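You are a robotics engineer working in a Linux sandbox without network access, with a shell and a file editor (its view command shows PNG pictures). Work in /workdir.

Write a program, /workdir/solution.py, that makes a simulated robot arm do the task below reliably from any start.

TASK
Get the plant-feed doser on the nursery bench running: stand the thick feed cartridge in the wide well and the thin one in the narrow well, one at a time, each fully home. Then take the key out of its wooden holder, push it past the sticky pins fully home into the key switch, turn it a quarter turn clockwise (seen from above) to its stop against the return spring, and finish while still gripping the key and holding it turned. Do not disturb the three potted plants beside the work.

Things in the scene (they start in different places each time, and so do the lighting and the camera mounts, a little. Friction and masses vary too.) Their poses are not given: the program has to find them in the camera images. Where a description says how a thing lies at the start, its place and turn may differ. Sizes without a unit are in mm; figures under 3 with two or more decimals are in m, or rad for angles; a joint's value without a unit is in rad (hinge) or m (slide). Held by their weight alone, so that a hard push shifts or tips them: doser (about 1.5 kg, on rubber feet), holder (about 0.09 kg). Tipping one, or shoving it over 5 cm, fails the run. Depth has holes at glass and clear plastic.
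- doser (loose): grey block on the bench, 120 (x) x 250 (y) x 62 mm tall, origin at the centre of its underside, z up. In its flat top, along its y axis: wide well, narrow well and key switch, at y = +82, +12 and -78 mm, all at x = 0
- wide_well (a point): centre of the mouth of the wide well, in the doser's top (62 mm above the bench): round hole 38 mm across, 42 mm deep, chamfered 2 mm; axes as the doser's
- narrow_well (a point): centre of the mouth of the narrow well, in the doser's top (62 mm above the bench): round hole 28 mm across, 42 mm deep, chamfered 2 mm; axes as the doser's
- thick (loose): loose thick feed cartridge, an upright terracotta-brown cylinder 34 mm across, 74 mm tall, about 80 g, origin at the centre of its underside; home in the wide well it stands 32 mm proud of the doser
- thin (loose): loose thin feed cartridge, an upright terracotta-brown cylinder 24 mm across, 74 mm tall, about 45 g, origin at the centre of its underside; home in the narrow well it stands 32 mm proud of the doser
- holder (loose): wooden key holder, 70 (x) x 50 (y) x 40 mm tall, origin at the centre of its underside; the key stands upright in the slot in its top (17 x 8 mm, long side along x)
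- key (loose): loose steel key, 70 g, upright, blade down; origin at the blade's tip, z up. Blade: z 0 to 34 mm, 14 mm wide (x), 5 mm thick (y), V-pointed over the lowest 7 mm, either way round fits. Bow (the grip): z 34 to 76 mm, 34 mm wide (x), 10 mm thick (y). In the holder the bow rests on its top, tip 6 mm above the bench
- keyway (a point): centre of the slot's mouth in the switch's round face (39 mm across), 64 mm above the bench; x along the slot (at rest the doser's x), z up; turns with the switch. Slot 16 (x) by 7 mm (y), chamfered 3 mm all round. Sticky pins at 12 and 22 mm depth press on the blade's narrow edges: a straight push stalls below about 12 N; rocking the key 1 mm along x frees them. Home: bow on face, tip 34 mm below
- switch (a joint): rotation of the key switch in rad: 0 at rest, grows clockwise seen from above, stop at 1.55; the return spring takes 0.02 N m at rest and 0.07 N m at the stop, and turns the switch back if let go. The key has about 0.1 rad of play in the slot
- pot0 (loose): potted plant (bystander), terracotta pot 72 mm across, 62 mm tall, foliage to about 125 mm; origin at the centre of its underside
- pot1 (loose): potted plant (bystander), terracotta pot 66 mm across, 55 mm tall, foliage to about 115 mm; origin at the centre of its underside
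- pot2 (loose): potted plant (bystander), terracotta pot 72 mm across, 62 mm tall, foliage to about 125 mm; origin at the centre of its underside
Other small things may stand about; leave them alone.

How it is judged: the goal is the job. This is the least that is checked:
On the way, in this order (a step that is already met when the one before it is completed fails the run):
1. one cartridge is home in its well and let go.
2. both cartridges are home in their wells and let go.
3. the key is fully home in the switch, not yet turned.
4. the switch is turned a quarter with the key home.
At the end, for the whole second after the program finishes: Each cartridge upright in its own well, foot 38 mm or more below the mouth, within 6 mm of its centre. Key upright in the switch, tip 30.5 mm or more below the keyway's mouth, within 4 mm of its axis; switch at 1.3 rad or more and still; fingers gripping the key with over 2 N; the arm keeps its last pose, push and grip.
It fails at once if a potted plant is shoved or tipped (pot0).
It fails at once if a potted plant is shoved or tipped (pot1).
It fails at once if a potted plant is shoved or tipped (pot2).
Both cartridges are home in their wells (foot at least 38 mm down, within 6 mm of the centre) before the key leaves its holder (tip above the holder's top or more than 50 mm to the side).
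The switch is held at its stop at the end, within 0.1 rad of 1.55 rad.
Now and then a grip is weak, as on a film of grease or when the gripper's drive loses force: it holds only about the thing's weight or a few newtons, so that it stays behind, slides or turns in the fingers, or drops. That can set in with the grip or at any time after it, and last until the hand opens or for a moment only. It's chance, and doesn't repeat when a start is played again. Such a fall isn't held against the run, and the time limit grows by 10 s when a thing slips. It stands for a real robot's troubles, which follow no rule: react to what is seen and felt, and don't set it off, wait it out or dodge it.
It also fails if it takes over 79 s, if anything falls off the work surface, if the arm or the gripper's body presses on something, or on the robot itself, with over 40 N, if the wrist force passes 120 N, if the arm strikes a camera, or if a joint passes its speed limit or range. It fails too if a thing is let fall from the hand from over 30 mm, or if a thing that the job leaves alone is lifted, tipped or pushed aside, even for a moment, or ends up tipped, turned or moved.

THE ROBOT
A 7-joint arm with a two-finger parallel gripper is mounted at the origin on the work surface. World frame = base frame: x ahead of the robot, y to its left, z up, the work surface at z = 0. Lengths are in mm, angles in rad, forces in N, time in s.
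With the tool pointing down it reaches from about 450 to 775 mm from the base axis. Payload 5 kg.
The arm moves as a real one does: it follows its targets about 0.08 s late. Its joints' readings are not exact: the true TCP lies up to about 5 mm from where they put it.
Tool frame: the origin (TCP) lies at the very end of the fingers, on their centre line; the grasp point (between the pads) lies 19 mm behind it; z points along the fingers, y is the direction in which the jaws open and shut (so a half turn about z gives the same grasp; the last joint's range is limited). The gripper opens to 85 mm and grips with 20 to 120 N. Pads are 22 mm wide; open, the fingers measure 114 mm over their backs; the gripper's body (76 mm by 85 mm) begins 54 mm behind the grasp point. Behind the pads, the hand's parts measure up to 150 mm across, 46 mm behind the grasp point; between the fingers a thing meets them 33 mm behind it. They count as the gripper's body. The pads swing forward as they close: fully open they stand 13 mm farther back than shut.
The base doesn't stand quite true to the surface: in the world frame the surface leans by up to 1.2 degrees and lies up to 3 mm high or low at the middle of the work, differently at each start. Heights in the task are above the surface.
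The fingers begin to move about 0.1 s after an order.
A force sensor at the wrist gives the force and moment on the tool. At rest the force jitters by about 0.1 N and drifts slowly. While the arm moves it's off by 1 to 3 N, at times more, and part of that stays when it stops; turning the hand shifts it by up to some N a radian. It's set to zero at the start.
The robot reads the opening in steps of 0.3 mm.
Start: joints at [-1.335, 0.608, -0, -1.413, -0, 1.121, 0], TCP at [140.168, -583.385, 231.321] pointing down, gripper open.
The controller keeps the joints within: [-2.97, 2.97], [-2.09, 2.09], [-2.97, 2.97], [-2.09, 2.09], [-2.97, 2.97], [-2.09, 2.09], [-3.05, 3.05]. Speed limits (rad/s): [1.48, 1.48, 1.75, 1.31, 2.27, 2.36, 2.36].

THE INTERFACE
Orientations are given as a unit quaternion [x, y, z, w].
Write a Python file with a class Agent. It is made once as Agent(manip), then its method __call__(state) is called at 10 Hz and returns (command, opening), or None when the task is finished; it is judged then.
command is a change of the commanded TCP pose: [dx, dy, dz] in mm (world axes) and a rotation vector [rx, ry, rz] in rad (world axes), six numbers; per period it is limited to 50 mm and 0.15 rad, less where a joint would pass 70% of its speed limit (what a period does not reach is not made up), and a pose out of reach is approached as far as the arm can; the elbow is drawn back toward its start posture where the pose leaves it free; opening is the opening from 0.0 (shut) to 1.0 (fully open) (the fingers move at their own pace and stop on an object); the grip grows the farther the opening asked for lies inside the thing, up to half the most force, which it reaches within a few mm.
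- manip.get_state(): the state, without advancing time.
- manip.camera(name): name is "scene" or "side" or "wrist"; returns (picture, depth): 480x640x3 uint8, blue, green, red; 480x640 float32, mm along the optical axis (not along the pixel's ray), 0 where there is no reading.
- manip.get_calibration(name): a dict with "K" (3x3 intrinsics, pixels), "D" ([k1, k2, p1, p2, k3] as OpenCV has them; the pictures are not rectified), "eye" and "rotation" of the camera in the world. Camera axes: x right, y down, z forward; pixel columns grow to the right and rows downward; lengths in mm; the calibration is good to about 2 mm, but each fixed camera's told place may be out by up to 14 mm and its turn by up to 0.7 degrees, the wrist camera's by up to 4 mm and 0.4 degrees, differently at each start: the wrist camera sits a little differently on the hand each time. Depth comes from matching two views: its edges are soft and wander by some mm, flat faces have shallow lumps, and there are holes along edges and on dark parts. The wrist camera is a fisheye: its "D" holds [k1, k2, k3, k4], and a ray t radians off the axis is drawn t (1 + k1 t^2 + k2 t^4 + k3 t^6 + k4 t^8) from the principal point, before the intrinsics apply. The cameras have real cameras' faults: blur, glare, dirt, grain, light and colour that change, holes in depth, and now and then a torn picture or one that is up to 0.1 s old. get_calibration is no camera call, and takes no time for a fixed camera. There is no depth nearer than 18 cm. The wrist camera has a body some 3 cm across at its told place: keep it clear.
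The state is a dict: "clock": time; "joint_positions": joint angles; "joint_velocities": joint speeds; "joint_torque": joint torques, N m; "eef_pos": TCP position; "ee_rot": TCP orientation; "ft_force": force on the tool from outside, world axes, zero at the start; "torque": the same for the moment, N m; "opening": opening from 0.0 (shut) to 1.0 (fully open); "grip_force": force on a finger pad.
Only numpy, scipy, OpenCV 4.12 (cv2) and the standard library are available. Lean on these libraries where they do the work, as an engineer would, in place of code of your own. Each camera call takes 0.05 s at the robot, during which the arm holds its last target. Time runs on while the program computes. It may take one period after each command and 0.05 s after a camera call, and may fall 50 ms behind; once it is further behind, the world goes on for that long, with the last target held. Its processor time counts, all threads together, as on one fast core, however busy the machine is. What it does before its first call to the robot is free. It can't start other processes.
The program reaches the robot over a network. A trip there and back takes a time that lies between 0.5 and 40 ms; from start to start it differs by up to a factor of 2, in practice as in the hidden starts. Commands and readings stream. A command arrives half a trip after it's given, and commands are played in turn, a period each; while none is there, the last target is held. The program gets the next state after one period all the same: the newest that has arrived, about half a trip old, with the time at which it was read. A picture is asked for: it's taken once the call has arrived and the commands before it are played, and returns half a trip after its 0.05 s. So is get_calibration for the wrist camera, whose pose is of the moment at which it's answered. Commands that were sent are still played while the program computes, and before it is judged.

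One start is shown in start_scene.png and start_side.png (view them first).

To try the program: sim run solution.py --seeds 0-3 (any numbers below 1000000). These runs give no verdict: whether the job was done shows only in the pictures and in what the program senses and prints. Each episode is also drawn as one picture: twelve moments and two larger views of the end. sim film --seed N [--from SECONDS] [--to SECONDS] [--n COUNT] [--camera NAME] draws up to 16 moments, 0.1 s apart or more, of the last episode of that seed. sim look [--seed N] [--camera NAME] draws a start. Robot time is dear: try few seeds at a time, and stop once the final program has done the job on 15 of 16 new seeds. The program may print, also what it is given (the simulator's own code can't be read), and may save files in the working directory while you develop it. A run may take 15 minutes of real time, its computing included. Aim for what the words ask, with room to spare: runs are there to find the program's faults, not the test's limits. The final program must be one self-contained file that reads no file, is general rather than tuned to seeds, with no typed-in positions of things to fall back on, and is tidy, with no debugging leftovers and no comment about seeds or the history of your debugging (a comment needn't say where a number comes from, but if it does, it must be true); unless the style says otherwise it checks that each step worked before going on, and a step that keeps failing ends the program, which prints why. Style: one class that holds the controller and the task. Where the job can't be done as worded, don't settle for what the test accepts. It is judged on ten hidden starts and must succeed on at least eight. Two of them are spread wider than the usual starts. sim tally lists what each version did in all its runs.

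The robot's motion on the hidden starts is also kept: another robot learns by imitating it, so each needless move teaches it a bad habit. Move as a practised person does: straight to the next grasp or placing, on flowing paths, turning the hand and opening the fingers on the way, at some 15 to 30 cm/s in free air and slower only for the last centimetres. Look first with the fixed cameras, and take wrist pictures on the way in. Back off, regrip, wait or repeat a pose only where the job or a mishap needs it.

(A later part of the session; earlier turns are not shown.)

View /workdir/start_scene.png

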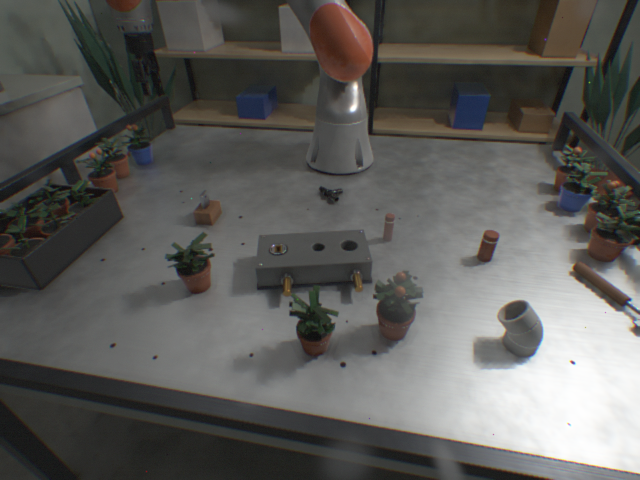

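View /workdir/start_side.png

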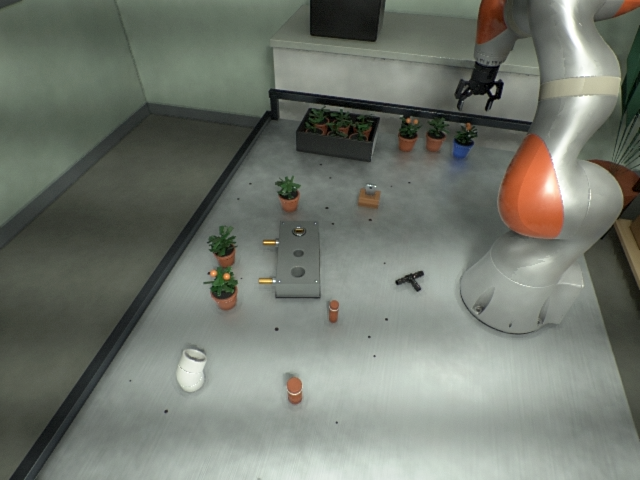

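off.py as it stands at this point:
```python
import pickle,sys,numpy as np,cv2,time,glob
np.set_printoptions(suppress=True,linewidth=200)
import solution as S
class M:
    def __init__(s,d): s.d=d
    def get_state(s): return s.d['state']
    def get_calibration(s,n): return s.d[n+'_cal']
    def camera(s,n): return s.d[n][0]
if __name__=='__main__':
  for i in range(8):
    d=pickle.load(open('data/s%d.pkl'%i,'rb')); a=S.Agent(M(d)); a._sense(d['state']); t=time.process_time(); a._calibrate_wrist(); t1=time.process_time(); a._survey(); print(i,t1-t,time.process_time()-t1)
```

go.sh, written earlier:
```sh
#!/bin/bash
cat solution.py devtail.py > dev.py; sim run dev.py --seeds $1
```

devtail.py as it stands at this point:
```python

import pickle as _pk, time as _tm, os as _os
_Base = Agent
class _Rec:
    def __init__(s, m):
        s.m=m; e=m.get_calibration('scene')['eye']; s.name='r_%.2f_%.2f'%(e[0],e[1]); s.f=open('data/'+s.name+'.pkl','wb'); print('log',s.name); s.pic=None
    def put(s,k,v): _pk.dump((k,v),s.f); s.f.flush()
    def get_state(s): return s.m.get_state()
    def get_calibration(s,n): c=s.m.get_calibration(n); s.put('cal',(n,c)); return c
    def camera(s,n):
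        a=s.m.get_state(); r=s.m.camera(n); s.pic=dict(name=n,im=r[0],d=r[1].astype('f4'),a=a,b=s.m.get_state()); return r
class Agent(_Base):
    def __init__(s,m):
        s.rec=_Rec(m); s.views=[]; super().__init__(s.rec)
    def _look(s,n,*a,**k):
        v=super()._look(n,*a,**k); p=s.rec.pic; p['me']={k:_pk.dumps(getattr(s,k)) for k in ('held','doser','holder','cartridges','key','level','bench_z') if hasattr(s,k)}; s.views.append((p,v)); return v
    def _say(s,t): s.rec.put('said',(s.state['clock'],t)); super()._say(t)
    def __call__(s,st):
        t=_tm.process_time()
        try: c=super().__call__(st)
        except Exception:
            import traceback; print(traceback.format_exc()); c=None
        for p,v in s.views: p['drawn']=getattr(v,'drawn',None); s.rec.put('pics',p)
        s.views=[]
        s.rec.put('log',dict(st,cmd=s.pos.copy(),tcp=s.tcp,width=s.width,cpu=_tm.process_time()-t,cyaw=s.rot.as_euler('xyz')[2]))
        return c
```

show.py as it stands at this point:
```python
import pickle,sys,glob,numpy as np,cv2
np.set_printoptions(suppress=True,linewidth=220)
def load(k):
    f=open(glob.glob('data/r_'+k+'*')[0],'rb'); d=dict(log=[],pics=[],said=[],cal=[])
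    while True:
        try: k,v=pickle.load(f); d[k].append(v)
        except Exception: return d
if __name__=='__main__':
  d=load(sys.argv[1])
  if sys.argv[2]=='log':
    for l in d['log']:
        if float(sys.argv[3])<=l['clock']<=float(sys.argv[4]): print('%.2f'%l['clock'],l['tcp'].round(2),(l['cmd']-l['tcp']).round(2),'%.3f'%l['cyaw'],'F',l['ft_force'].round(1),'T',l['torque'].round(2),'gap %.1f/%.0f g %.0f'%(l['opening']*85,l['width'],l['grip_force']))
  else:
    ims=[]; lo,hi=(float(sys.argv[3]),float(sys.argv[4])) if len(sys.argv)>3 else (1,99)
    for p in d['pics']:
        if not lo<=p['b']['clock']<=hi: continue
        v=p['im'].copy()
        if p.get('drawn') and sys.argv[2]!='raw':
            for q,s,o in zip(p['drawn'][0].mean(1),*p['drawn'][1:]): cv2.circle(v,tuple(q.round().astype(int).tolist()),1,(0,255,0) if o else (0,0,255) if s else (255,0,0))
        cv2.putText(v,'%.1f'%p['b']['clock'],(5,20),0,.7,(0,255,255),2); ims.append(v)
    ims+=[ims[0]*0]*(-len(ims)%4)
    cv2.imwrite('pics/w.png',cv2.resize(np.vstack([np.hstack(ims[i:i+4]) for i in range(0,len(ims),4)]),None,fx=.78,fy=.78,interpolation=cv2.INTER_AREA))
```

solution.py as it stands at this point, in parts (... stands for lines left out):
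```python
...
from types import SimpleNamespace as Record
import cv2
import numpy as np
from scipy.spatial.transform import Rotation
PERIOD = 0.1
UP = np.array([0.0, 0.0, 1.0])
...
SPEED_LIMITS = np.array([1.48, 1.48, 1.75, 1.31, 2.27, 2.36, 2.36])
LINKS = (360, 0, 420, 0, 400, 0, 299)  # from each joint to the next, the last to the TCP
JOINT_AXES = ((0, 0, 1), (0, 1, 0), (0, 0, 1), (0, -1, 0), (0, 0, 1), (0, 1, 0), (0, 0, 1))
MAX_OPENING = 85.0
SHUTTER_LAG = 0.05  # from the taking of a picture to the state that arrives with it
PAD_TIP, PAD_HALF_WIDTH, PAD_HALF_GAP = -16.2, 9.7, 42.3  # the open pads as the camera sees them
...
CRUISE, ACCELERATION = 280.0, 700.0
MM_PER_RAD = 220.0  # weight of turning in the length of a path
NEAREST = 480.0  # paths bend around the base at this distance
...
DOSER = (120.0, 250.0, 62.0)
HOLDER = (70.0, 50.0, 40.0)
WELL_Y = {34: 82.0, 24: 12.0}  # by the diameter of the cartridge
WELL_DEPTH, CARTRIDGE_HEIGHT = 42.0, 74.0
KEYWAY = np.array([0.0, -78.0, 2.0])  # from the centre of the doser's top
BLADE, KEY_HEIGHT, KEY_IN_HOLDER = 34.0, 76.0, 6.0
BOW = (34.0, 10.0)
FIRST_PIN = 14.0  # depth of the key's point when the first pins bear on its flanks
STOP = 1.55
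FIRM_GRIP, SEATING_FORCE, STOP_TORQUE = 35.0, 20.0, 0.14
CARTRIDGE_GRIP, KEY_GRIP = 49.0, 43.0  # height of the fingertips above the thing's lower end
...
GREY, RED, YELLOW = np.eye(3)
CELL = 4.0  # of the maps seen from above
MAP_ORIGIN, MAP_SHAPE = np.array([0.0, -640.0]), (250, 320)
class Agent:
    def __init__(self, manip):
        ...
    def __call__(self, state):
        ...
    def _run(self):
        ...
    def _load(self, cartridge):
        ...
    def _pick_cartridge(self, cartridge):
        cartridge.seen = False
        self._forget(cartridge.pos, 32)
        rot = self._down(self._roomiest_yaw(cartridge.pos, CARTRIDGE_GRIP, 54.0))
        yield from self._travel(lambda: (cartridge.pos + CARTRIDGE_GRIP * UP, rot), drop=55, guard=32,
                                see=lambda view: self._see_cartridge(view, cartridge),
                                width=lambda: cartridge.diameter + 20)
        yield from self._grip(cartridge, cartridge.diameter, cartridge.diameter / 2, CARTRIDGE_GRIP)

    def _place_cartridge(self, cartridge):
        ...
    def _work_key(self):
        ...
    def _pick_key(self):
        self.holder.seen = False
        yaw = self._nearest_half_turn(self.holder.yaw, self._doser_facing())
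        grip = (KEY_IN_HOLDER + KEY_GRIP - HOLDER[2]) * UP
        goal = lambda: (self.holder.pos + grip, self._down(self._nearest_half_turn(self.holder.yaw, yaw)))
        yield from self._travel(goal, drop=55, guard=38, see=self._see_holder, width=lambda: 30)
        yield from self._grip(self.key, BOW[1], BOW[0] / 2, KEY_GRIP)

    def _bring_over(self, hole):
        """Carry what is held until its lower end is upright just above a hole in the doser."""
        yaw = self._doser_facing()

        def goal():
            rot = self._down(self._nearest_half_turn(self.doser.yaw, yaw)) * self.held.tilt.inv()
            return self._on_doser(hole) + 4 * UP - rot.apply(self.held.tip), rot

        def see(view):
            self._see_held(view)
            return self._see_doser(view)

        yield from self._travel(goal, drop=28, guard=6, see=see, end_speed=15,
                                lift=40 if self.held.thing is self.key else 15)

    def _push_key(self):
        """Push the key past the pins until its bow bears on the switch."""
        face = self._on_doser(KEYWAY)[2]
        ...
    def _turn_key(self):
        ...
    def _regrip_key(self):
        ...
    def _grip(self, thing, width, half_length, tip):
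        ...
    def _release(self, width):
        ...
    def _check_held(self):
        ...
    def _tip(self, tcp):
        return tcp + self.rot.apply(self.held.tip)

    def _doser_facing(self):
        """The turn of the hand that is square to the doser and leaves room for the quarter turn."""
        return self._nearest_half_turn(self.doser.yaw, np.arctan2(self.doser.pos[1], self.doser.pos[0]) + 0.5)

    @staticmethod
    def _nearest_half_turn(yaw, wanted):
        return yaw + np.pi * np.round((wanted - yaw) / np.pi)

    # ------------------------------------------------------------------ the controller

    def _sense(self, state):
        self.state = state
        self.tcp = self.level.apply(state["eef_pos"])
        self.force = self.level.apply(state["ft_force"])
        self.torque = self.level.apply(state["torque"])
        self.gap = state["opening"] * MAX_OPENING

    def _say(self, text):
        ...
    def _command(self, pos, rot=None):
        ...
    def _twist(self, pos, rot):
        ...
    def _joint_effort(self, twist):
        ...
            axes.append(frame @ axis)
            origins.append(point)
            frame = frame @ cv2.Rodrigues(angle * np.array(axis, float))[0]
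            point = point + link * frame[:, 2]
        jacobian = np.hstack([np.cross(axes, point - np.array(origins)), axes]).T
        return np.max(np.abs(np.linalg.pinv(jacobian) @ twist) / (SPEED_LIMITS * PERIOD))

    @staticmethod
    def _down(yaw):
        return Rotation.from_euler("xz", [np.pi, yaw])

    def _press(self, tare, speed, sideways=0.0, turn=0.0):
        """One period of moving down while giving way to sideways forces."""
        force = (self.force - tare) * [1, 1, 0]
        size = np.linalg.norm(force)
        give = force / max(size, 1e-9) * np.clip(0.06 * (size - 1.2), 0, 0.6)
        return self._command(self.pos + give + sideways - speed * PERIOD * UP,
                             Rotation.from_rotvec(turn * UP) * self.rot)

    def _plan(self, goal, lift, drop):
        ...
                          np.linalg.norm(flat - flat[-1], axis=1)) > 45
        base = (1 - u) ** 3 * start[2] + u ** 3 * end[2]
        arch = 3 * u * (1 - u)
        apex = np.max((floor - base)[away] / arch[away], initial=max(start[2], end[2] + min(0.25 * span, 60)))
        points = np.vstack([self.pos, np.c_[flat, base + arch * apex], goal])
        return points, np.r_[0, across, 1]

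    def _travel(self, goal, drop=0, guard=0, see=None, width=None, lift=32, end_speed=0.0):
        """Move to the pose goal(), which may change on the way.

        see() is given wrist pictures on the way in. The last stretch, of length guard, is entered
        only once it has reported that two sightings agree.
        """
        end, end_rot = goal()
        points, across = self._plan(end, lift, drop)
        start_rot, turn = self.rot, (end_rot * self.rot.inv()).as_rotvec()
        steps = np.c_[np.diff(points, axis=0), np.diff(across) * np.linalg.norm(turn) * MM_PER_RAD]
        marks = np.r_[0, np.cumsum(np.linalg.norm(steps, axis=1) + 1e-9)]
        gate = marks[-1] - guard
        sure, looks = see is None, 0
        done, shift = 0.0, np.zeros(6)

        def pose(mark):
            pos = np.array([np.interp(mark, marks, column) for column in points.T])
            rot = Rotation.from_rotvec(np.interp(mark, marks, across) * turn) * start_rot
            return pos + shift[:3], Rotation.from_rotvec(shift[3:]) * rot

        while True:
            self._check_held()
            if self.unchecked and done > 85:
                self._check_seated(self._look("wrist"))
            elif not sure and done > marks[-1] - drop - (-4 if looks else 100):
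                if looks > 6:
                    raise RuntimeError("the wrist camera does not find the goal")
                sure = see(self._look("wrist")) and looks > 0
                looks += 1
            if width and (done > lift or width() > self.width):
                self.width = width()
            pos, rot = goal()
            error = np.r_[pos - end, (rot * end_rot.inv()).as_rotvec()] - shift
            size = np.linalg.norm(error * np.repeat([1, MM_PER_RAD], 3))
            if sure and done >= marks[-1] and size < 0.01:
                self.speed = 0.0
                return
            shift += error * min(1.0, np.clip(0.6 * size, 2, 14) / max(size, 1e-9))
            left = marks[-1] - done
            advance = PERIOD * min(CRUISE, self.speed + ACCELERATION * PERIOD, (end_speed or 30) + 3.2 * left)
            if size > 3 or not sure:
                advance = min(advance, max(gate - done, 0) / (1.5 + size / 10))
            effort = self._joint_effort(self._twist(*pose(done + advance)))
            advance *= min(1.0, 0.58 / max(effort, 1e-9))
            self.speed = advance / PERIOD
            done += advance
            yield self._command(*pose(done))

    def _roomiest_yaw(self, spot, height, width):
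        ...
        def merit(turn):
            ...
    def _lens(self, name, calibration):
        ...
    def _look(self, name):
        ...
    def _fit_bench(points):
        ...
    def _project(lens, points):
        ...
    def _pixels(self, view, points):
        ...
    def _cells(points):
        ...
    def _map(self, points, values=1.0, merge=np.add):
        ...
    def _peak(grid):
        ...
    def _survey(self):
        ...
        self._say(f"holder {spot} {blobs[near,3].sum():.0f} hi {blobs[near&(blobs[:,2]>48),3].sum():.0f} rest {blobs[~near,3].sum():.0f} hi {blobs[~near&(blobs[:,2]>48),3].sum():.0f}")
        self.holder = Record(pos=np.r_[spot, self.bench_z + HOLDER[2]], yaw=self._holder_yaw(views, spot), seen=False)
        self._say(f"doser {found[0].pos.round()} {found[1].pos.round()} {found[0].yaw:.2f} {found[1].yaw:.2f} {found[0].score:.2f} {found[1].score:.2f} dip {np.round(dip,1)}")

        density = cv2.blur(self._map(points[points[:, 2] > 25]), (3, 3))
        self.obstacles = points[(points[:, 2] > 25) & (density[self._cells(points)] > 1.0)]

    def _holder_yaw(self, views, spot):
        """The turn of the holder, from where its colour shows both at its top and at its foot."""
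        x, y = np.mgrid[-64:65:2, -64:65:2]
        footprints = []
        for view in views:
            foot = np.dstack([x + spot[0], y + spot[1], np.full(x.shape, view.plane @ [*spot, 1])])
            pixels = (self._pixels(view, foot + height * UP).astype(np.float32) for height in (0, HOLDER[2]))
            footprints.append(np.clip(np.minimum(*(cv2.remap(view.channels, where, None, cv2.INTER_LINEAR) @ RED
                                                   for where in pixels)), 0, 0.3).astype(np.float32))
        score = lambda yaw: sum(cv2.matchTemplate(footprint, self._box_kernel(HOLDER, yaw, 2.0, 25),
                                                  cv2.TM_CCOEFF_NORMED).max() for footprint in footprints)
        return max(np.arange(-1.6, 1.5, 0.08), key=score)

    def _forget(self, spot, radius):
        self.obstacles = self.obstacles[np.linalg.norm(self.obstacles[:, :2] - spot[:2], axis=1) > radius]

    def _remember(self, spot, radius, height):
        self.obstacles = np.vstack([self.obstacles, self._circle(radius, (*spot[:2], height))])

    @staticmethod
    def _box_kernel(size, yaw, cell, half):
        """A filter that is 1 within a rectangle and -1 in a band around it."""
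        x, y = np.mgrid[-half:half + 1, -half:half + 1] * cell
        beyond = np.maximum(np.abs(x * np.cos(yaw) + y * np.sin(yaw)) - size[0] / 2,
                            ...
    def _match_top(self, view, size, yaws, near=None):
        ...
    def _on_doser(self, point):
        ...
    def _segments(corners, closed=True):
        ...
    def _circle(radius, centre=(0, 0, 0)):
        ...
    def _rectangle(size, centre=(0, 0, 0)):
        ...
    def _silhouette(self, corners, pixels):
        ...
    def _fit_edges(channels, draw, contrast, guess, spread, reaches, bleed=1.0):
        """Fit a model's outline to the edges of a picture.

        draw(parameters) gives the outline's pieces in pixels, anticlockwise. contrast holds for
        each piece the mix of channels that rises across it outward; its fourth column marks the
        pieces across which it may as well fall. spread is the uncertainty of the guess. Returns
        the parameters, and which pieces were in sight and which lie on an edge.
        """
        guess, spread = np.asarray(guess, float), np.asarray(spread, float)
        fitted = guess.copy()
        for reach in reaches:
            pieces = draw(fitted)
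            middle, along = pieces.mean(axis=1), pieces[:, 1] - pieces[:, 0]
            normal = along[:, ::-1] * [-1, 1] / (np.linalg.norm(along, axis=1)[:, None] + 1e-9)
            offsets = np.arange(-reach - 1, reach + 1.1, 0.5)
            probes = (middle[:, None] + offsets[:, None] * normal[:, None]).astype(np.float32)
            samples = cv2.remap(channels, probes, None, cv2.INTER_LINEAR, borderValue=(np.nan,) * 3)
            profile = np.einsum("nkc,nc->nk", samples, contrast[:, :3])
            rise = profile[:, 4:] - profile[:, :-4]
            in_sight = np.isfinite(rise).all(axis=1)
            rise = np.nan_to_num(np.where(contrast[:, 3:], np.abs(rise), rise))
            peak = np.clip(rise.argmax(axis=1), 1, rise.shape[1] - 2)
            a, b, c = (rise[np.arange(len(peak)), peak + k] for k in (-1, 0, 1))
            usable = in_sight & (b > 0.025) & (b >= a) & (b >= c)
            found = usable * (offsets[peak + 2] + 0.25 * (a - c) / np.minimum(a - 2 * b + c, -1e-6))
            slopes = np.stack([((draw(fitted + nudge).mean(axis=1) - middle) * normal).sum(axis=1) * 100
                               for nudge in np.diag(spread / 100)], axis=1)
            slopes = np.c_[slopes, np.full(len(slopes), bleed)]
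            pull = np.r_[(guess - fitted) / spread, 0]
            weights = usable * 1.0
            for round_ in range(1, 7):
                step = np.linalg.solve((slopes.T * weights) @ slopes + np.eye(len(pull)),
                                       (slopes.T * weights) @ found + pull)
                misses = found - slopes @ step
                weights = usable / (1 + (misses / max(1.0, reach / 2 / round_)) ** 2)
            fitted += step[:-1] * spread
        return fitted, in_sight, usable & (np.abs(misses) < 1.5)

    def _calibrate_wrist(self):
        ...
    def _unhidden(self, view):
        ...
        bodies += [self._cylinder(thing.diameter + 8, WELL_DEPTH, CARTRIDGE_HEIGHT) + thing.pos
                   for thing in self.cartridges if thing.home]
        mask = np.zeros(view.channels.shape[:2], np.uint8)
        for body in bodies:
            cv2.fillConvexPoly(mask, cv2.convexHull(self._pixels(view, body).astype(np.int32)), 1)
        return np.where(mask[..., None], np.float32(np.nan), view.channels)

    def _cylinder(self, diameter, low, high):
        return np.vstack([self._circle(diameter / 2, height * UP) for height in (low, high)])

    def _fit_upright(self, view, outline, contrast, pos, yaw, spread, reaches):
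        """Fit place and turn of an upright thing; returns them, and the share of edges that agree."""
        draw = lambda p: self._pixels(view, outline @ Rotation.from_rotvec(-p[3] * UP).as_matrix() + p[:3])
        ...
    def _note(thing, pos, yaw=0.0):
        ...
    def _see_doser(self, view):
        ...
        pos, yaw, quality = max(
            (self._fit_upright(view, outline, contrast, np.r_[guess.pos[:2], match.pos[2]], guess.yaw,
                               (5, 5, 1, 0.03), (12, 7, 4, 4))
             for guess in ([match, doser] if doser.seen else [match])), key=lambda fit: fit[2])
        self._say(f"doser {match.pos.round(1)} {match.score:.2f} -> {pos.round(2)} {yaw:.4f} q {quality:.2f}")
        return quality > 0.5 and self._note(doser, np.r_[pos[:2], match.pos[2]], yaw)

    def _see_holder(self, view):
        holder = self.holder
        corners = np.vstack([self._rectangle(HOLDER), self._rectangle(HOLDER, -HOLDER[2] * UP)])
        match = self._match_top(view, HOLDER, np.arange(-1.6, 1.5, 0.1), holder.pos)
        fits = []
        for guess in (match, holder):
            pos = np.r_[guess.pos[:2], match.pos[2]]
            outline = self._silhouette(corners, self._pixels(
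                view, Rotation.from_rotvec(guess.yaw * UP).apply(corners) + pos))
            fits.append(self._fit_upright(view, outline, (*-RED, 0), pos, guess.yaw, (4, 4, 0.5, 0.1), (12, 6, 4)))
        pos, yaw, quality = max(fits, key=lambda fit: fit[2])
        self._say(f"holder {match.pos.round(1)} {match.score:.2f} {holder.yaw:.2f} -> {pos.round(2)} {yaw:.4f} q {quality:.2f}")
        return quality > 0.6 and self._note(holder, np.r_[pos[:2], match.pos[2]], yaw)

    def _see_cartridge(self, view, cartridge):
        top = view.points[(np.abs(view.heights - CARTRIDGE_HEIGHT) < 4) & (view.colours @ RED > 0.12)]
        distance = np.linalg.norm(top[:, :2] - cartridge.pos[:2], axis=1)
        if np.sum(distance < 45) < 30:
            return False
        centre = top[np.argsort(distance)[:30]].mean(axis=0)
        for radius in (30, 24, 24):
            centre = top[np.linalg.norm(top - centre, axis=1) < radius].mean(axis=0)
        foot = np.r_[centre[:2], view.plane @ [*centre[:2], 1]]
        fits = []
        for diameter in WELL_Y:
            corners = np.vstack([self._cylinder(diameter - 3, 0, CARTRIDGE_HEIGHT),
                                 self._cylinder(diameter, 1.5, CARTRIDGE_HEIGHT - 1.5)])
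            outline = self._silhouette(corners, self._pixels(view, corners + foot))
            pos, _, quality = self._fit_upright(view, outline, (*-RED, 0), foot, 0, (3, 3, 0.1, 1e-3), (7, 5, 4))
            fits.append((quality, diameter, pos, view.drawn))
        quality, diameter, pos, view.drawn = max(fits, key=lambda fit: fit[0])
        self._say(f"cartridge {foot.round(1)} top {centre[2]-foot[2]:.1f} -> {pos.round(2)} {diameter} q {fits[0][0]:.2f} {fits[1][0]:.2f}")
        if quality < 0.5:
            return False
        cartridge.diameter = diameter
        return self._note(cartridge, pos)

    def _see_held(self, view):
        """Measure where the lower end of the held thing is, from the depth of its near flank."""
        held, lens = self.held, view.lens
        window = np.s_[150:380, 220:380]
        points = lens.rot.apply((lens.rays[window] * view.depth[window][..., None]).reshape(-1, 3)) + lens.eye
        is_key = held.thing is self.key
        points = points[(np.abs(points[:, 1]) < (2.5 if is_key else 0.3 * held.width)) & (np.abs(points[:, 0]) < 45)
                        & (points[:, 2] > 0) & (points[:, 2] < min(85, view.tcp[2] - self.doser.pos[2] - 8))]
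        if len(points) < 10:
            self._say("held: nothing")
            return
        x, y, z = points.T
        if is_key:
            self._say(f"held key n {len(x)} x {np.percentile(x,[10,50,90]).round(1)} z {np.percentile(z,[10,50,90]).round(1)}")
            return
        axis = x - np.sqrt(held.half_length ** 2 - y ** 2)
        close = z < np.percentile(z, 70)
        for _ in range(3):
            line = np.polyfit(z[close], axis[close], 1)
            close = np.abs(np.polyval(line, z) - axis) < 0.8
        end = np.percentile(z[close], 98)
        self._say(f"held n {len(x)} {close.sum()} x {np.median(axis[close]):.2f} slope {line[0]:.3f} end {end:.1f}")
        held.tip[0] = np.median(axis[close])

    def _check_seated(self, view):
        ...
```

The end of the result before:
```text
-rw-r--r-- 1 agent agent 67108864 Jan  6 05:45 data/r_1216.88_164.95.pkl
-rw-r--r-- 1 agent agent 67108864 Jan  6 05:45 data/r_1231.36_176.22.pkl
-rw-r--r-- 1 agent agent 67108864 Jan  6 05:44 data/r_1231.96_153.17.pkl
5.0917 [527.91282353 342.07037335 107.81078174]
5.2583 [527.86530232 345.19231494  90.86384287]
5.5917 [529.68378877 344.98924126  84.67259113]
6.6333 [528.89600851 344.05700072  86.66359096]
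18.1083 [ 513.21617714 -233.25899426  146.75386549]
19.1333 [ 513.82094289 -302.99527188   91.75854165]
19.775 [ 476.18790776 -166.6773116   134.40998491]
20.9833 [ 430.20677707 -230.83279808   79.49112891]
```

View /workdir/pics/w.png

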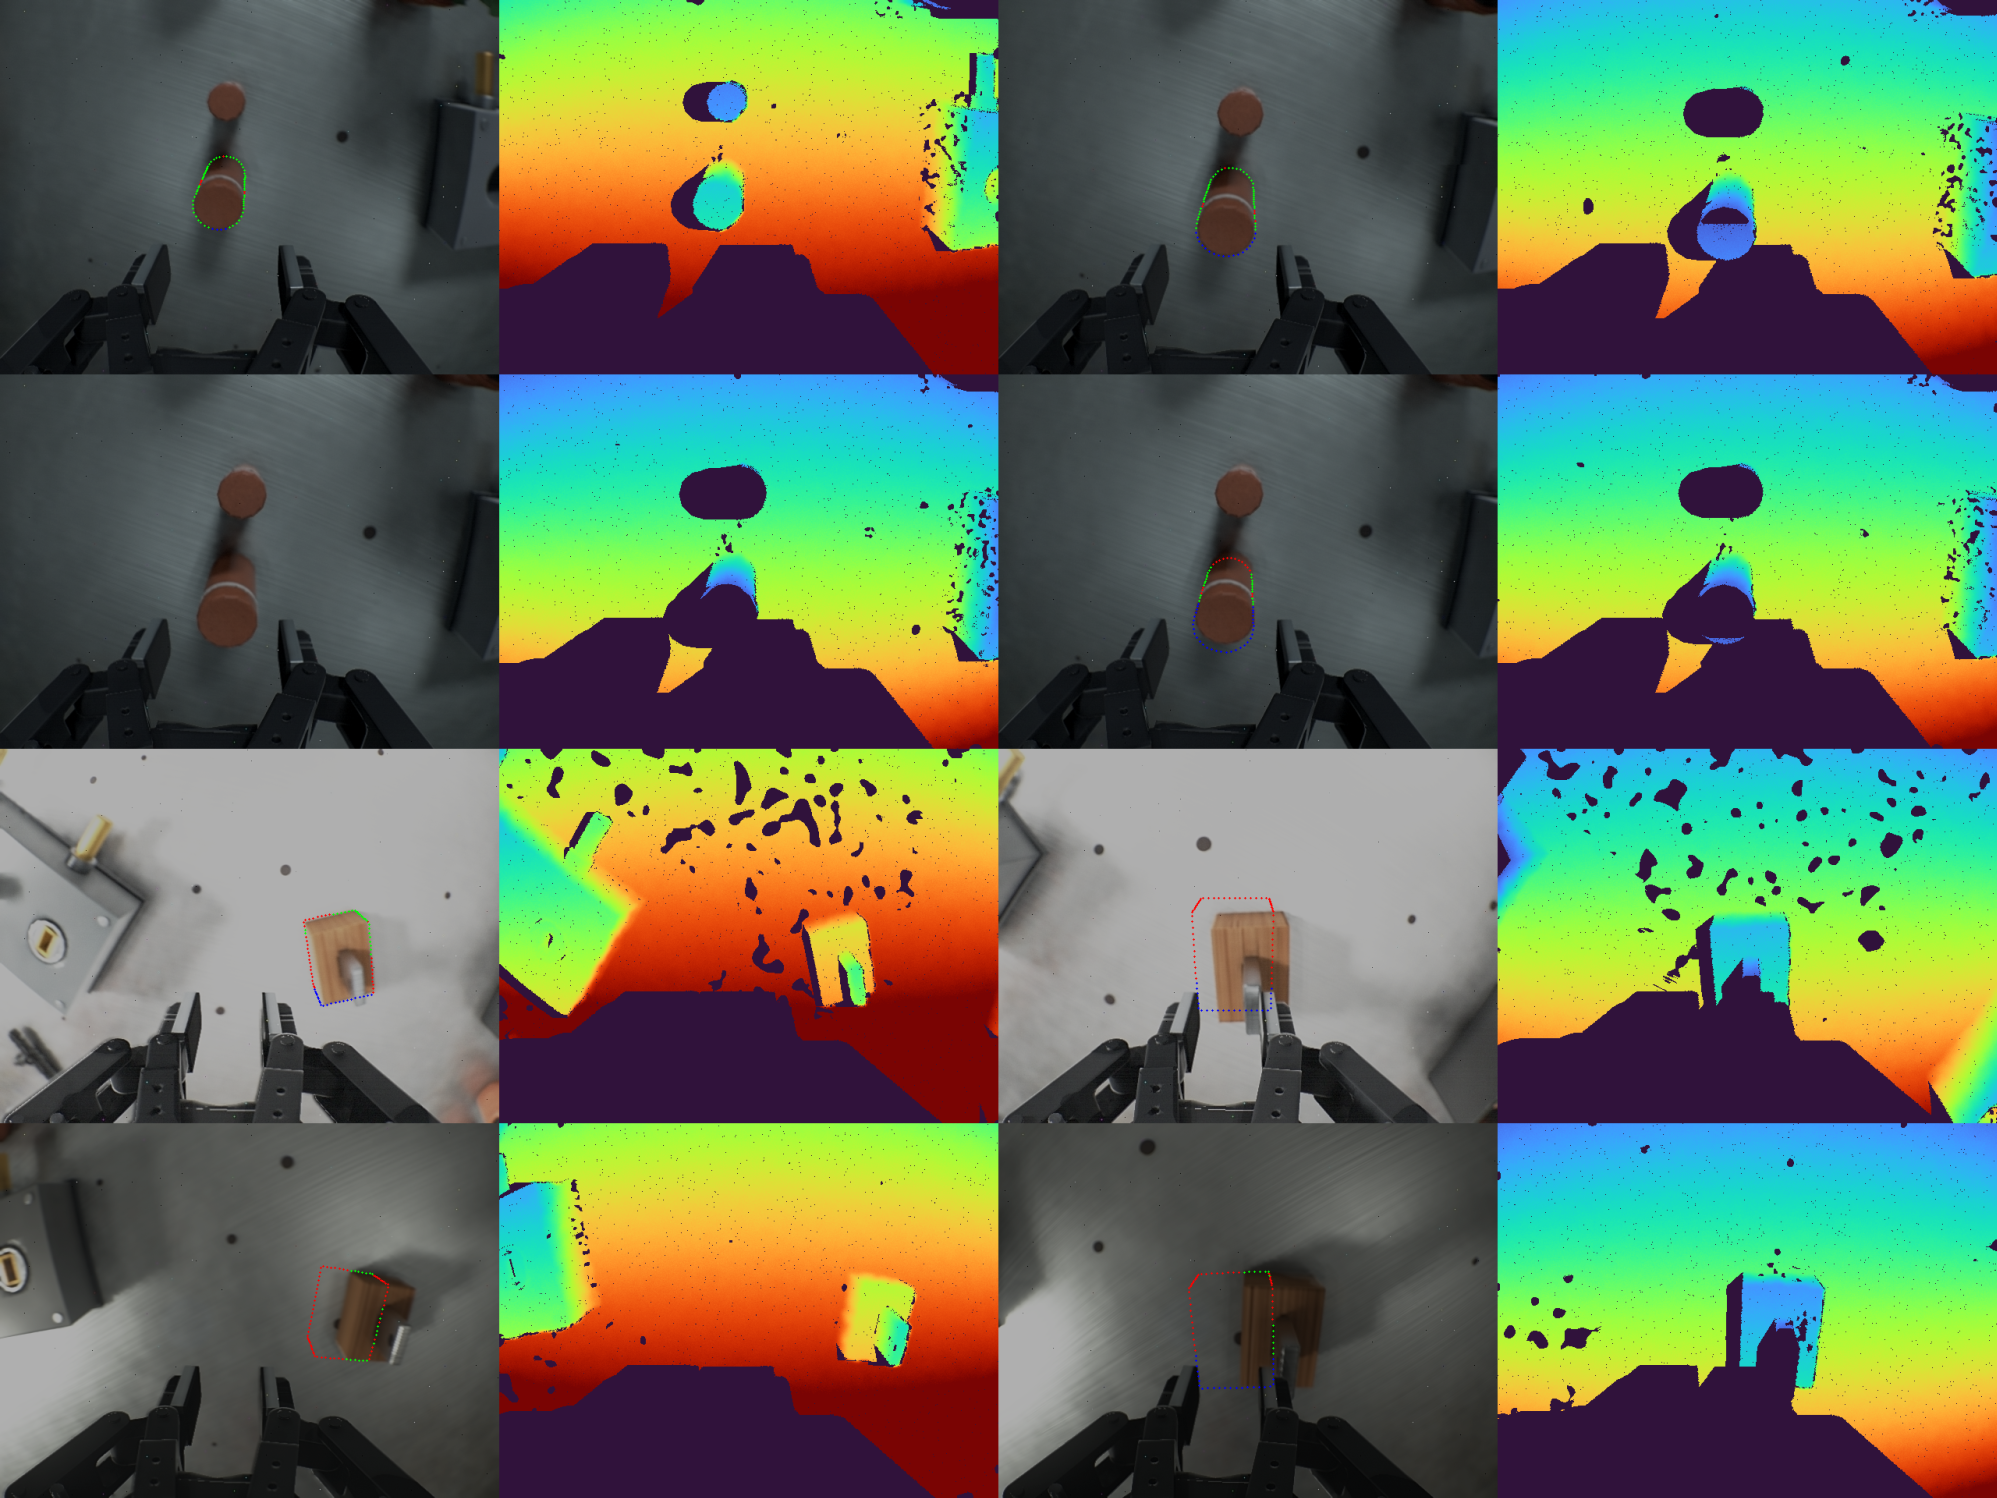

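```bash
cd /workdir; cat > t3.py <<'E'
from off import *
from solution import *
import io,contextlib
ims=[]
def hy(self,views,spot):
    x, y = np.mgrid[-64:65:2, -64:65:2]; row=[]
    for view in views:
        foot = np.dstack([x + spot[0], y + spot[1], np.full(x.shape, view.plane @ [*spot, 1])])
        f=[cv2.remap(view.channels, self._pixels(view, foot + h * UP).astype(np.float32), None, cv2.INTER_LINEAR) @ RED for h in (0,40)]
        row+=[f[0],f[1],np.minimum(*f)]
    ims.append(np.hstack(row)); return 0
S.Agent._holder_yaw=hy
for i in range(8):
    d=pickle.load(open('data/s%d.pkl'%i,'rb')); a=S.Agent(M(d)); a._sense(d['state'])
    with contextlib.redirect_stdout(io.StringIO()): a._calibrate_wrist(); a._survey()
cv2.imwrite('pics/w.png',cv2.resize(np.clip(np.vstack(ims)*400,0,255).astype('u1'),None,fx=2.5,fy=2.5))
E
python3 t3.py
```

View /workdir/pics/w.png

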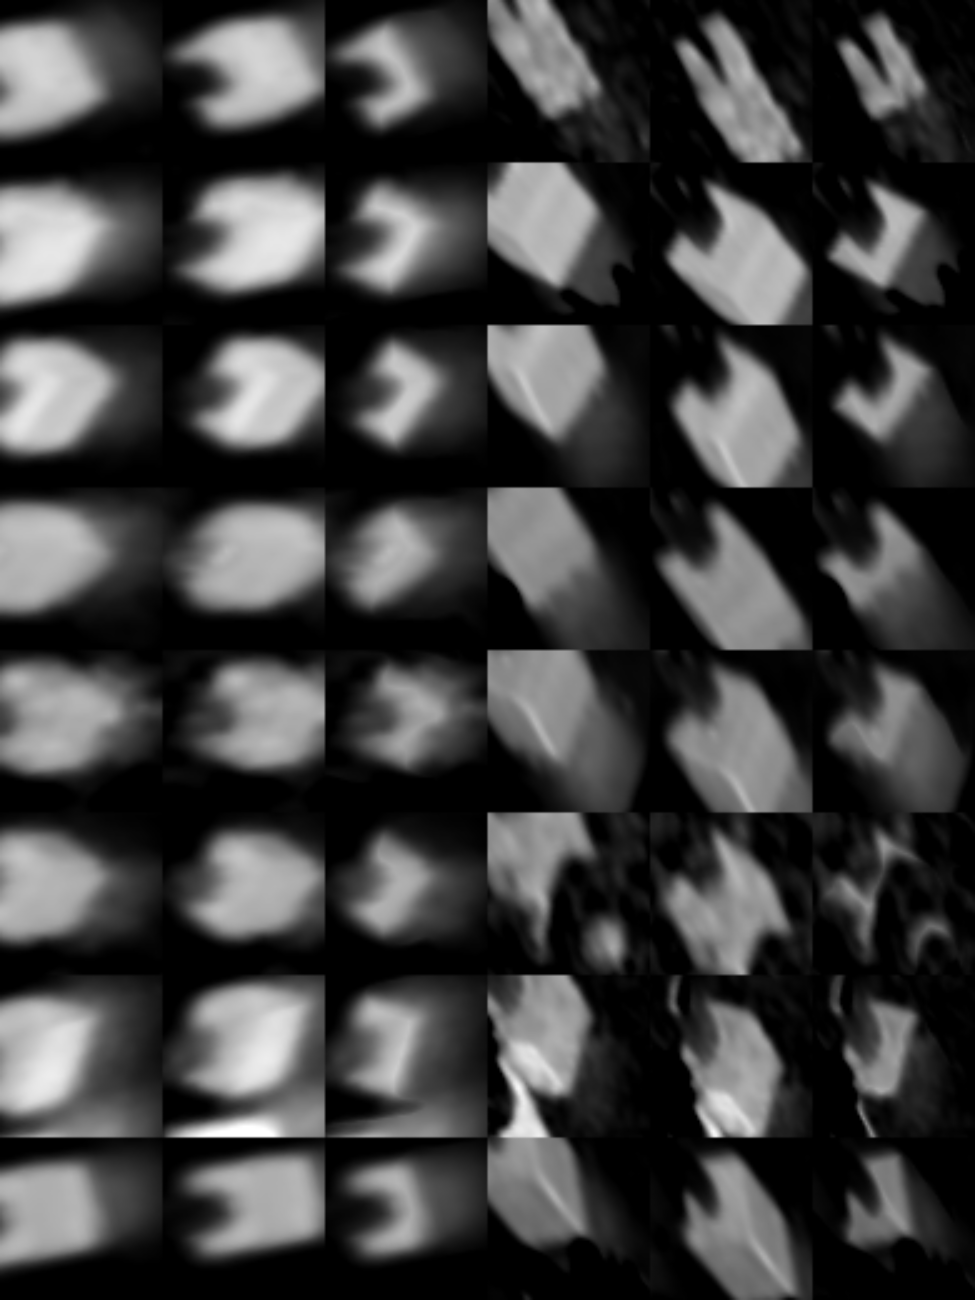

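```bash
cd /workdir; cat > ed.py <<'E'
s=open('solution.py').read()
def between(a,b,new):
    global s
    i=s.index(a); j=s.index(b,i) if b else len(s); s=s[:i]+new+s[j:]
def rep(a,b):
    global s
    assert a in s,a
    s=s.replace(a,b)
def save(): open('solution.py','w').write(s)
E
python3 - <<'E'
from ed import *
between("    def _holder_yaw(","    def _forget(",'''    def _holder_yaw(self, views, spot):
        """The turn of the holder at which its silhouette, less the key's, best matches the views."""
        bodies = ((self._box(HOLDER, 0, HOLDER[2]), 255),
                  (self._box(BOW, HOLDER[2] + 15, KEY_IN_HOLDER + KEY_HEIGHT), 0))

        def likeness(view, yaw):
            foot = np.r_[spot, view.plane @ [*spot, 1]]
            centre = self._pixels(view, foot + 25 * UP)
            drawing = np.zeros((41, 41), np.uint8)
            for corners, shade in bodies:
                pixels = self._pixels(view, foot + self._turned(corners, yaw)) - centre + 20
                cv2.fillConvexPoly(drawing, cv2.convexHull((16 * pixels).astype(np.int32)), shade, shift=4)
            drawing = cv2.blur(drawing.astype(np.float32), (3, 3)) ** 2
            patch = cv2.getRectSubPix(view.channels, (57, 57), tuple(centre))[..., 1]
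            return cv2.matchTemplate(np.clip(patch, 0, 0.6) ** 2, drawing, cv2.TM_CCOEFF_NORMED).max()

        return max(np.arange(-1.6, 1.5, 0.08), key=lambda yaw: sum(likeness(view, yaw) for view in views))

''')
rep('''    def _cylinder(self''','''    @staticmethod
    def _turned(points, yaw):
        return Rotation.from_rotvec(yaw * UP).apply(points)

    def _box(self, size, low, high):
        return np.vstack([self._rectangle(size, height * UP) for height in (low, high)])

    def _cylinder(self''')
between("    def _see_holder(","    def _see_cartridge(",'''    def _see_holder(self, view):
        holder = self.holder
        corners = self._box(HOLDER, -HOLDER[2], 0)
        matches = [self._match_top(view, HOLDER, holder.yaw + turn + np.linspace(-0.75, 0.75, 13), holder.pos)
                   for turn in (0, np.pi / 2)]
        height, fits = matches[0].pos[2], []
        for guess in [holder, matches[0]] if holder.seen else matches:
            pos = np.r_[guess.pos[:2], height]
            outline = self._silhouette(corners, self._pixels(view, pos + self._turned(corners, guess.yaw)))
            fits.append(self._fit_upright(view, outline, (*-RED, 0), pos, guess.yaw, (4, 4, 0.5, 0.1), (12, 6, 5)))
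        pos, yaw, quality = max(fits, key=lambda fit: fit[2])
        self._say(f"holder {matches[0].pos.round(1)} {holder.yaw:.2f} -> {pos.round(2)} {yaw:.4f} q {fits[0][2]:.2f} {fits[1][2]:.2f}")
        return quality > 0.65 and self._note(holder, np.r_[pos[:2], height], yaw)

''')
rep("np.abs(misses) < 1.5","np.abs(misses) < 2")
rep("drop=55, guard=32,","drop=68,")
rep("drop=55, guard=38,","drop=68,")
rep("drop=28, guard=6,","drop=28,")
rep("drop=0, guard=0,","drop=0,")
rep("gate = marks[-1] - guard","top = marks[-1] - drop\n        gate = top + min(drop, 16)")
rep("done > marks[-1] - drop - (-4 if looks else 100)","done > top + (-2 if looks else -85)")
rep("(end_speed or 30) + 3.2 * left)","(end_speed or 30) + 3.2 * left,\n                                   np.inf if sure else 90 + 2.2 * abs(top - done))")
rep("max(gate - done, 0) / (1.5 + size / 10)","max(gate - done, 0) / (1.3 + size / 10)")
rep("np.sqrt(held.half_length ** 2 - y ** 2)","np.sqrt((held.half_length - 0.6) ** 2 - y ** 2)")
rep("The last stretch, of length guard, is entered\n        only once","The straight drop at the end is entered\n        only once")
save()
s=open('devtail.py').read()
s=s.replace("s.rec.put('pics',p)","s.rec.n+=1; p['d']=(p['d']*16).astype('u2'); _pk.dump(p,open('data/%s/p%03d'%(s.rec.name,s.rec.n),'wb'))")
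s=s.replace("s.f=open('data/'+s.name+'.pkl','wb');","s.n=0; _os.makedirs('data/'+s.name,exist_ok=True); [_os.remove('data/'+s.name+'/'+f) for f in _os.listdir('data/'+s.name)]; s.f=open('data/'+s.name+'/log','wb');")
open('devtail.py','w').write(s)
s=open('show.py').read()
s=s.replace("""f=open(glob.glob('data/r_'+k+'*')[0],'rb'); d=dict(log=[],pics=[],said=[],cal=[])""","""D=glob.glob('data/r_'+k+'*')[0]; f=open(D+'/log','rb'); d=dict(log=[],pics=[pickle.load(open(x,'rb')) for x in sorted(glob.glob(D+'/p*'))] if pics else [],said=[],cal=[])
    for p in d['pics']: p['d']=p['d'].astype('f4')/16""").replace("def load(k)","def load(k,pics=True)")
open('show.py','w').write(s)
E
rm data/r_*.pkl; df -h . | tail -1; python3 - <<'E'
from off import *
import io,contextlib
for i in range(8):
    d=pickle.load(open('data/s%d.pkl'%i,'rb')); a=S.Agent(M(d)); a._sense(d['state'])
    with contextlib.redirect_stdout(io.StringIO()): a._calibrate_wrist(); a._survey()
    print(i,round(a.holder.yaw,2))
E
./go.sh 0-2
```

```text
/dev/vda        252G  2.3G   79G   3% /
0 0.56
1 -0.56
2 -0.56
3 -0.96
4 -0.4
5 -0.56
6 -0.08
7 0.16
seed 0: ran (35.53 s, 0.42 s of it while the program computed)
  peaks (forces smoothed over 0.04 s; joint_speed as a share of its limit): {'wrist_N': 42.9, 'joint_speed': 0.47}
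  printed:
    log r_1216.88_164.95
    [  0.0 s] mount [ 1.47  -0.871  1.042 -0.002  0.     0.003] 1.00
    [  0.0 s] cart [582. 266.] 1730 hi 1210
    [  0.0 s] cart [542. 330.] 1910 hi 941
    [  0.0 s] holder [ 514. -302.] 4896 hi 121 rest 1419 hi 160
    [  0.0 s] doser [502.  14.  42.] [502.  14.  77.] -0.41 -0.41 0.67 0.72 dip [44.3 61.5]
    [  4.4 s] cartridge [596.7 256.    4.6] top 73.5 -> [595.57 257.09   4.58] 34 q 0.96 0.12
    [  4.8 s] cartridge [597.4 257.2   3.4] top 73.5 -> [596.06 257.57   3.43] 34 q 0.84 0.28
    [  5.9 s] gripped 32.1 59
    [  6.8 s] held n 858 789 x -0.16 slope 0.028 end 45.4
    [  6.8 s] doser [506.    6.   66.7] 0.73 -> [501.52   1.38  64.81] -0.3831 q 0.91
    [  7.3 s] held n 858 768 x -0.25 slope 0.019 end 45.1
    [  7.3 s] doser [506.   10.   65.5] 0.65 -> [505.26  11.81  64.1 ] -0.3837 q 0.91
    [  7.5 s] held n 856 708 x -0.20 slope 0.047 end 44.4
    [  7.5 s] doser [510.   14.   63.5] 0.65 -> [506.49  14.19  62.18] -0.3829 q 0.88
    [  9.2 s] the cartridge is blocked -2 mm into its well
    [  9.2 s] held n 658 575 x -0.53 slope 0.025 end 42.6
    [  9.2 s] doser [506.   10.   65.8] 0.65 -> [505.12  11.65  64.1 ] -0.3781 q 0.89
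    [  9.6 s] held n 825 721 x -0.15 slope 0.046 end 43.7
    [  9.6 s] doser [506.   10.   66.2] 0.66 -> [505.38  11.68  64.83] -0.3828 q 0.87
    [ 11.9 s] well depth 42.4 push 22.3
    [ 12.6 s] seated n 523 h [93.3 94.1 94.9]
    [ 13.2 s] cartridge [543.9 326.8   4.5] top 73.2 -> [543.45 327.79   4.53] 24 q 0.00 0.95
    [ 13.8 s] cartridge [544.9 329.    4.4] top 73.3 -> [544.03 329.19   4.44] 24 q 0.03 0.92
    [ 14.9 s] gripped 21.9 59
    [ 16.2 s] held n 1208 339 x -0.92 slope 0.128 end 84.8
    [ 16.2 s] doser [506.   10.   66.2] 0.72 -> [505.71  11.34  64.41] -0.3908 q 0.65
    [ 16.6 s] held n 687 530 x -1.28 slope -0.037 end 46.9
    [ 16.6 s] doser [506.   10.   66.4] 0.65 -> [505.28  11.66  65.05] -0.3852 q 0.92
    [ 19.0 s] well depth 41.8 push 23.0
    [ 19.7 s] seated n 157 h [93.1 93.8 94.6]
    [ 20.8 s] holder [ 514. -318.   44.] 0.56 -> [ 513.33 -318.65   43.94] 0.5139 q 0.92 0.50
    [ 21.3 s] holder [ 514.  -314.    43.5] 0.51 -> [ 510.28 -317.72   43.38] 0.5037 q 1.00 1.00
    [ 21.5 s] holder [ 514.  -314.    43.3] 0.50 -> [ 510.07 -317.52   43.23] 0.5096 q 1.00 1.00
    [ 22.5 s] gripped 8.9 60
    [ 23.9 s] held key n 33 x [-5.6  6.8  7.4] z [30.7 33.7 61.6]
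    [ 23.9 s] doser [506.   10.   66.3] 0.66 -> [505.58  11.66  65.58] -0.3976 q 0.73
    [ 24.4 s] held key n 54 x [-6.1  4.4  7.4] z [31.1 39.6 65.8]
    [ 24.4 s] doser [506.    6.   65.8] 0.68 -> [505.48  11.95  61.8 ] -0.3947 q 0.71
    [ 26.3 s] the grip on the key is too weak to push it
    [ 26.9 s] gripped 8.9 63
    [ 28.2 s] the grip on the key is too weak to push it
    [ 28.9 s] gripped 8.6 62
    [ 31.5 s] the key is home 23.5 41.6
    [ 34.2 s] turned 1.78 0.29
    [ 34.2 s] done: both cartridges are home and the key is held at the stop
seed 1: ran (30.44 s, 0.42 s of it while the program computed)
  peaks (forces smoothed over 0.04 s; joint_speed as a share of its limit): {'wrist_N': 23.63, 'joint_speed': 0.45}
  printed:
    log r_1231.96_153.17
    [  0.0 s] mount [ 9.710e-01  2.746e+00  3.500e-01 -1.000e-03  0.000e+00  1.000e-03] 1.00
    [  0.0 s] cart [526. 346.] 3283 hi 1818
    [  0.0 s] cart [594. 358.] 2075 hi 948
    [  0.0 s] holder [ 574. -390.] 5601 hi 52 rest 2455 hi 301
    [  0.0 s] doser [638.  46.  65.] [650.  46.  64.] 0.36 0.36 0.69 0.73 dip [47.3 61.6]
    [  4.7 s] cartridge [527.7 342.7  11.4] top 73.9 -> [525.95 343.3   11.38] 34 q 0.92 0.32
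    [  5.2 s] cartridge [527.9 344.1  11.6] top 73.7 -> [526.36 343.33  11.6 ] 34 q 0.92 0.32
    [  6.3 s] gripped 32.1 59
    [  7.4 s] held n 798 705 x 0.33 slope 0.016 end 44.7
    [  7.4 s] doser [646.  46.  74.] 0.75 -> [645.56  43.58  73.  ] 0.3620 q 0.86
    [  7.8 s] held n 811 727 x 0.20 slope 0.047 end 44.9
    [  7.8 s] doser [646.   46.   74.1] 0.66 -> [645.29  44.88  74.15] 0.3632 q 0.74
    [ 10.1 s] well depth 41.8 push 15.8
    [ 10.8 s] seated n 458 h [93.7 94.5 95.3]
    [ 11.4 s] cartridge [593.5 359.8  11.2] top 73.5 -> [591.83 360.7   11.23] 24 q 0.11 0.93
    [ 11.8 s] cartridge [594.2 359.3  12. ] top 73.6 -> [592.53 358.43  11.96] 24 q 0.00 0.93
    [ 12.9 s] gripped 21.9 59
    [ 14.2 s] held n 736 578 x 0.53 slope 0.007 end 45.2
    [ 14.2 s] doser [646.   46.   73.9] 0.68 -> [644.76  44.44  74.5 ] 0.3589 q 0.78
    [ 14.7 s] held n 636 534 x 0.41 slope -0.020 end 44.3
    [ 14.7 s] doser [646.   46.   73.8] 0.64 -> [644.46  44.49  74.95] 0.3637 q 0.86
    [ 16.9 s] well depth 41.5 push 6.5
    [ 17.6 s] seated n 201 h [93.7 94.4 95.3]
    [ 19.1 s] holder [ 566.  -402.    51.7] -0.56 -> [ 565.94 -404.39   51.62] -0.4879 q 0.83 0.31
    [ 19.6 s] holder [ 570.  -406.    51.6] -0.49 -> [ 565.49 -404.25   51.57] -0.4870 q 0.97 0.97
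    [ 20.6 s] gripped 8.9 61
    [ 22.4 s] held key n 50 x [-5.1  4.8  6.7] z [31.5 38.  62.4]
    [ 22.4 s] doser [646.   38.   73.2] 0.69 -> [643.81  43.91  73.84] 0.3573 q 0.85
    [ 22.9 s] held key n 56 x [-3.9  5.4  6.7] z [31.9 36.6 62.6]
    [ 22.9 s] doser [646.   42.   69.4] 0.68 -> [644.81  45.25  70.66] 0.3587 q 0.81
    [ 23.1 s] held key n 81 x [-4.6  5.3  6.9] z [31.7 37.4 61.7]
    [ 23.1 s] doser [646.   42.   73.3] 0.66 -> [644.58  44.02  74.67] 0.3560 q 0.70
    [ 23.3 s] held key n 67 x [2.7 6.2 6.9] z [31.9 35.7 44.7]
    [ 23.3 s] doser [646.   42.   73.4] 0.65 -> [644.78  44.08  74.73] 0.3546 q 0.67
    [ 26.3 s] the key is home 33.5 20.6
    [ 29.1 s] turned 1.80 0.31
    [ 29.1 s] done: both cartridges are home and the key is held at the stop
seed 2: ran (29.88 s, 0.36 s of it while the program computed)
  peaks (forces smoothed over 0.04 s; joint_speed as a share of its limit): {'wrist_N': 30.01, 'joint_speed': 0.52}
  printed:
    log r_1231.36_176.22
    [  0.0 s] mount [ 2.396e+00 -2.840e-01 -7.380e-01  2.000e-03  0.000e+00 -2.000e-03] 1.00
    [  0.0 s] cart [590. 370.] 3282 hi 1766
    [  0.0 s] cart [454. 258.] 1843 hi 759
    [  0.0 s] holder [ 434. -234.] 5728 hi 34 rest 2022 hi 522
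    [  0.0 s] doser [658.  82.  57.] [638.  74.  55.] -0.34 -0.34 0.68 0.74 dip [48.8 60.7]
    [  4.7 s] cartridge [583.1 356.6   2.5] top 73.8 -> [581.4  357.59   2.52] 34 q 0.96 0.29
    [  5.2 s] cartridge [583.7 357.9   3.1] top 73.8 -> [583.08 357.81   3.08] 34 q 0.87 0.38
    [  6.3 s] gripped 32.1 59
    [  7.3 s] held n 808 648 x -1.18 slope 0.039 end 43.5
    [  7.3 s] doser [646.   70.   64.4] 0.71 -> [643.73  63.3   65.34] -0.3257 q 0.89
    [  7.8 s] held n 904 692 x -1.22 slope 0.044 end 43.7
    [  7.8 s] doser [646.   62.   64.5] 0.65 -> [643.22  64.41  65.41] -0.3227 q 0.92
    [ 10.1 s] well depth 41.1 push 16.4
    [ 10.8 s] seated n 571 h [93.7 94.5 95.3]
    [ 11.9 s] cartridge [452.9 243.7   1.7] top 73.7 -> [451.55 243.87   1.71] 24 q 0.38 0.81
    [ 12.1 s] cartridge [452.5 243.6   1.5] top 73.7 -> [451.26 243.74   1.48] 24 q 0.34 0.83
    [ 13.3 s] gripped 22.2 58
    [ 14.4 s] held n 637 519 x -0.00 slope 0.039 end 43.9
    [ 14.4 s] doser [642.   66.   64.2] 0.71 -> [642.61  65.11  65.66] -0.3258 q 0.86
    [ 14.9 s] held n 719 554 x -0.20 slope 0.018 end 44.5
    [ 14.9 s] doser [646.   62.   64.4] 0.65 -> [643.23  64.01  65.82] -0.3234 q 0.92
    [ 17.1 s] well depth 41.4 push 4.8
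    [ 17.8 s] seated n 129 h [61.4 62.8 94.4]
    [ 18.9 s] holder [ 418.  -254.    39.8] -0.56 -> [ 416.44 -256.4    39.78] -0.6224 q 0.73 0.32
    [ 19.4 s] holder [ 418.  -258.    39.6] -0.62 -> [ 414.93 -256.18   39.57] -0.6048 q 0.93 0.93
    [ 20.6 s] gripped 9.3 61
    [ 22.0 s] held key n 59 x [-7.2  4.2  7.4] z [31.7 40.  67. ]
    [ 22.0 s] doser [642.   62.   63.4] 0.71 -> [642.95  63.92  63.99] -0.3322 q 0.87
    [ 22.5 s] held key n 81 x [-8.6  5.2  7.4] z [31.5 38.6 71.6]
    [ 22.5 s] doser [642.   58.   63.9] 0.67 -> [642.65  63.04  65.09] -0.3252 q 0.95
    [ 25.9 s] the key is home 33.9 25.2
    [ 28.6 s] turned 1.78 0.30
    [ 28.6 s] done: both cartridges are home and the key is held at the stop
seed 0 drawn, picture: /workdir/pics/film_19_0.png
seed 1 drawn, picture: /workdir/pics/film_19_1.png
seed 2 drawn, picture: /workdir/pics/film_19_2.png
3 run
```

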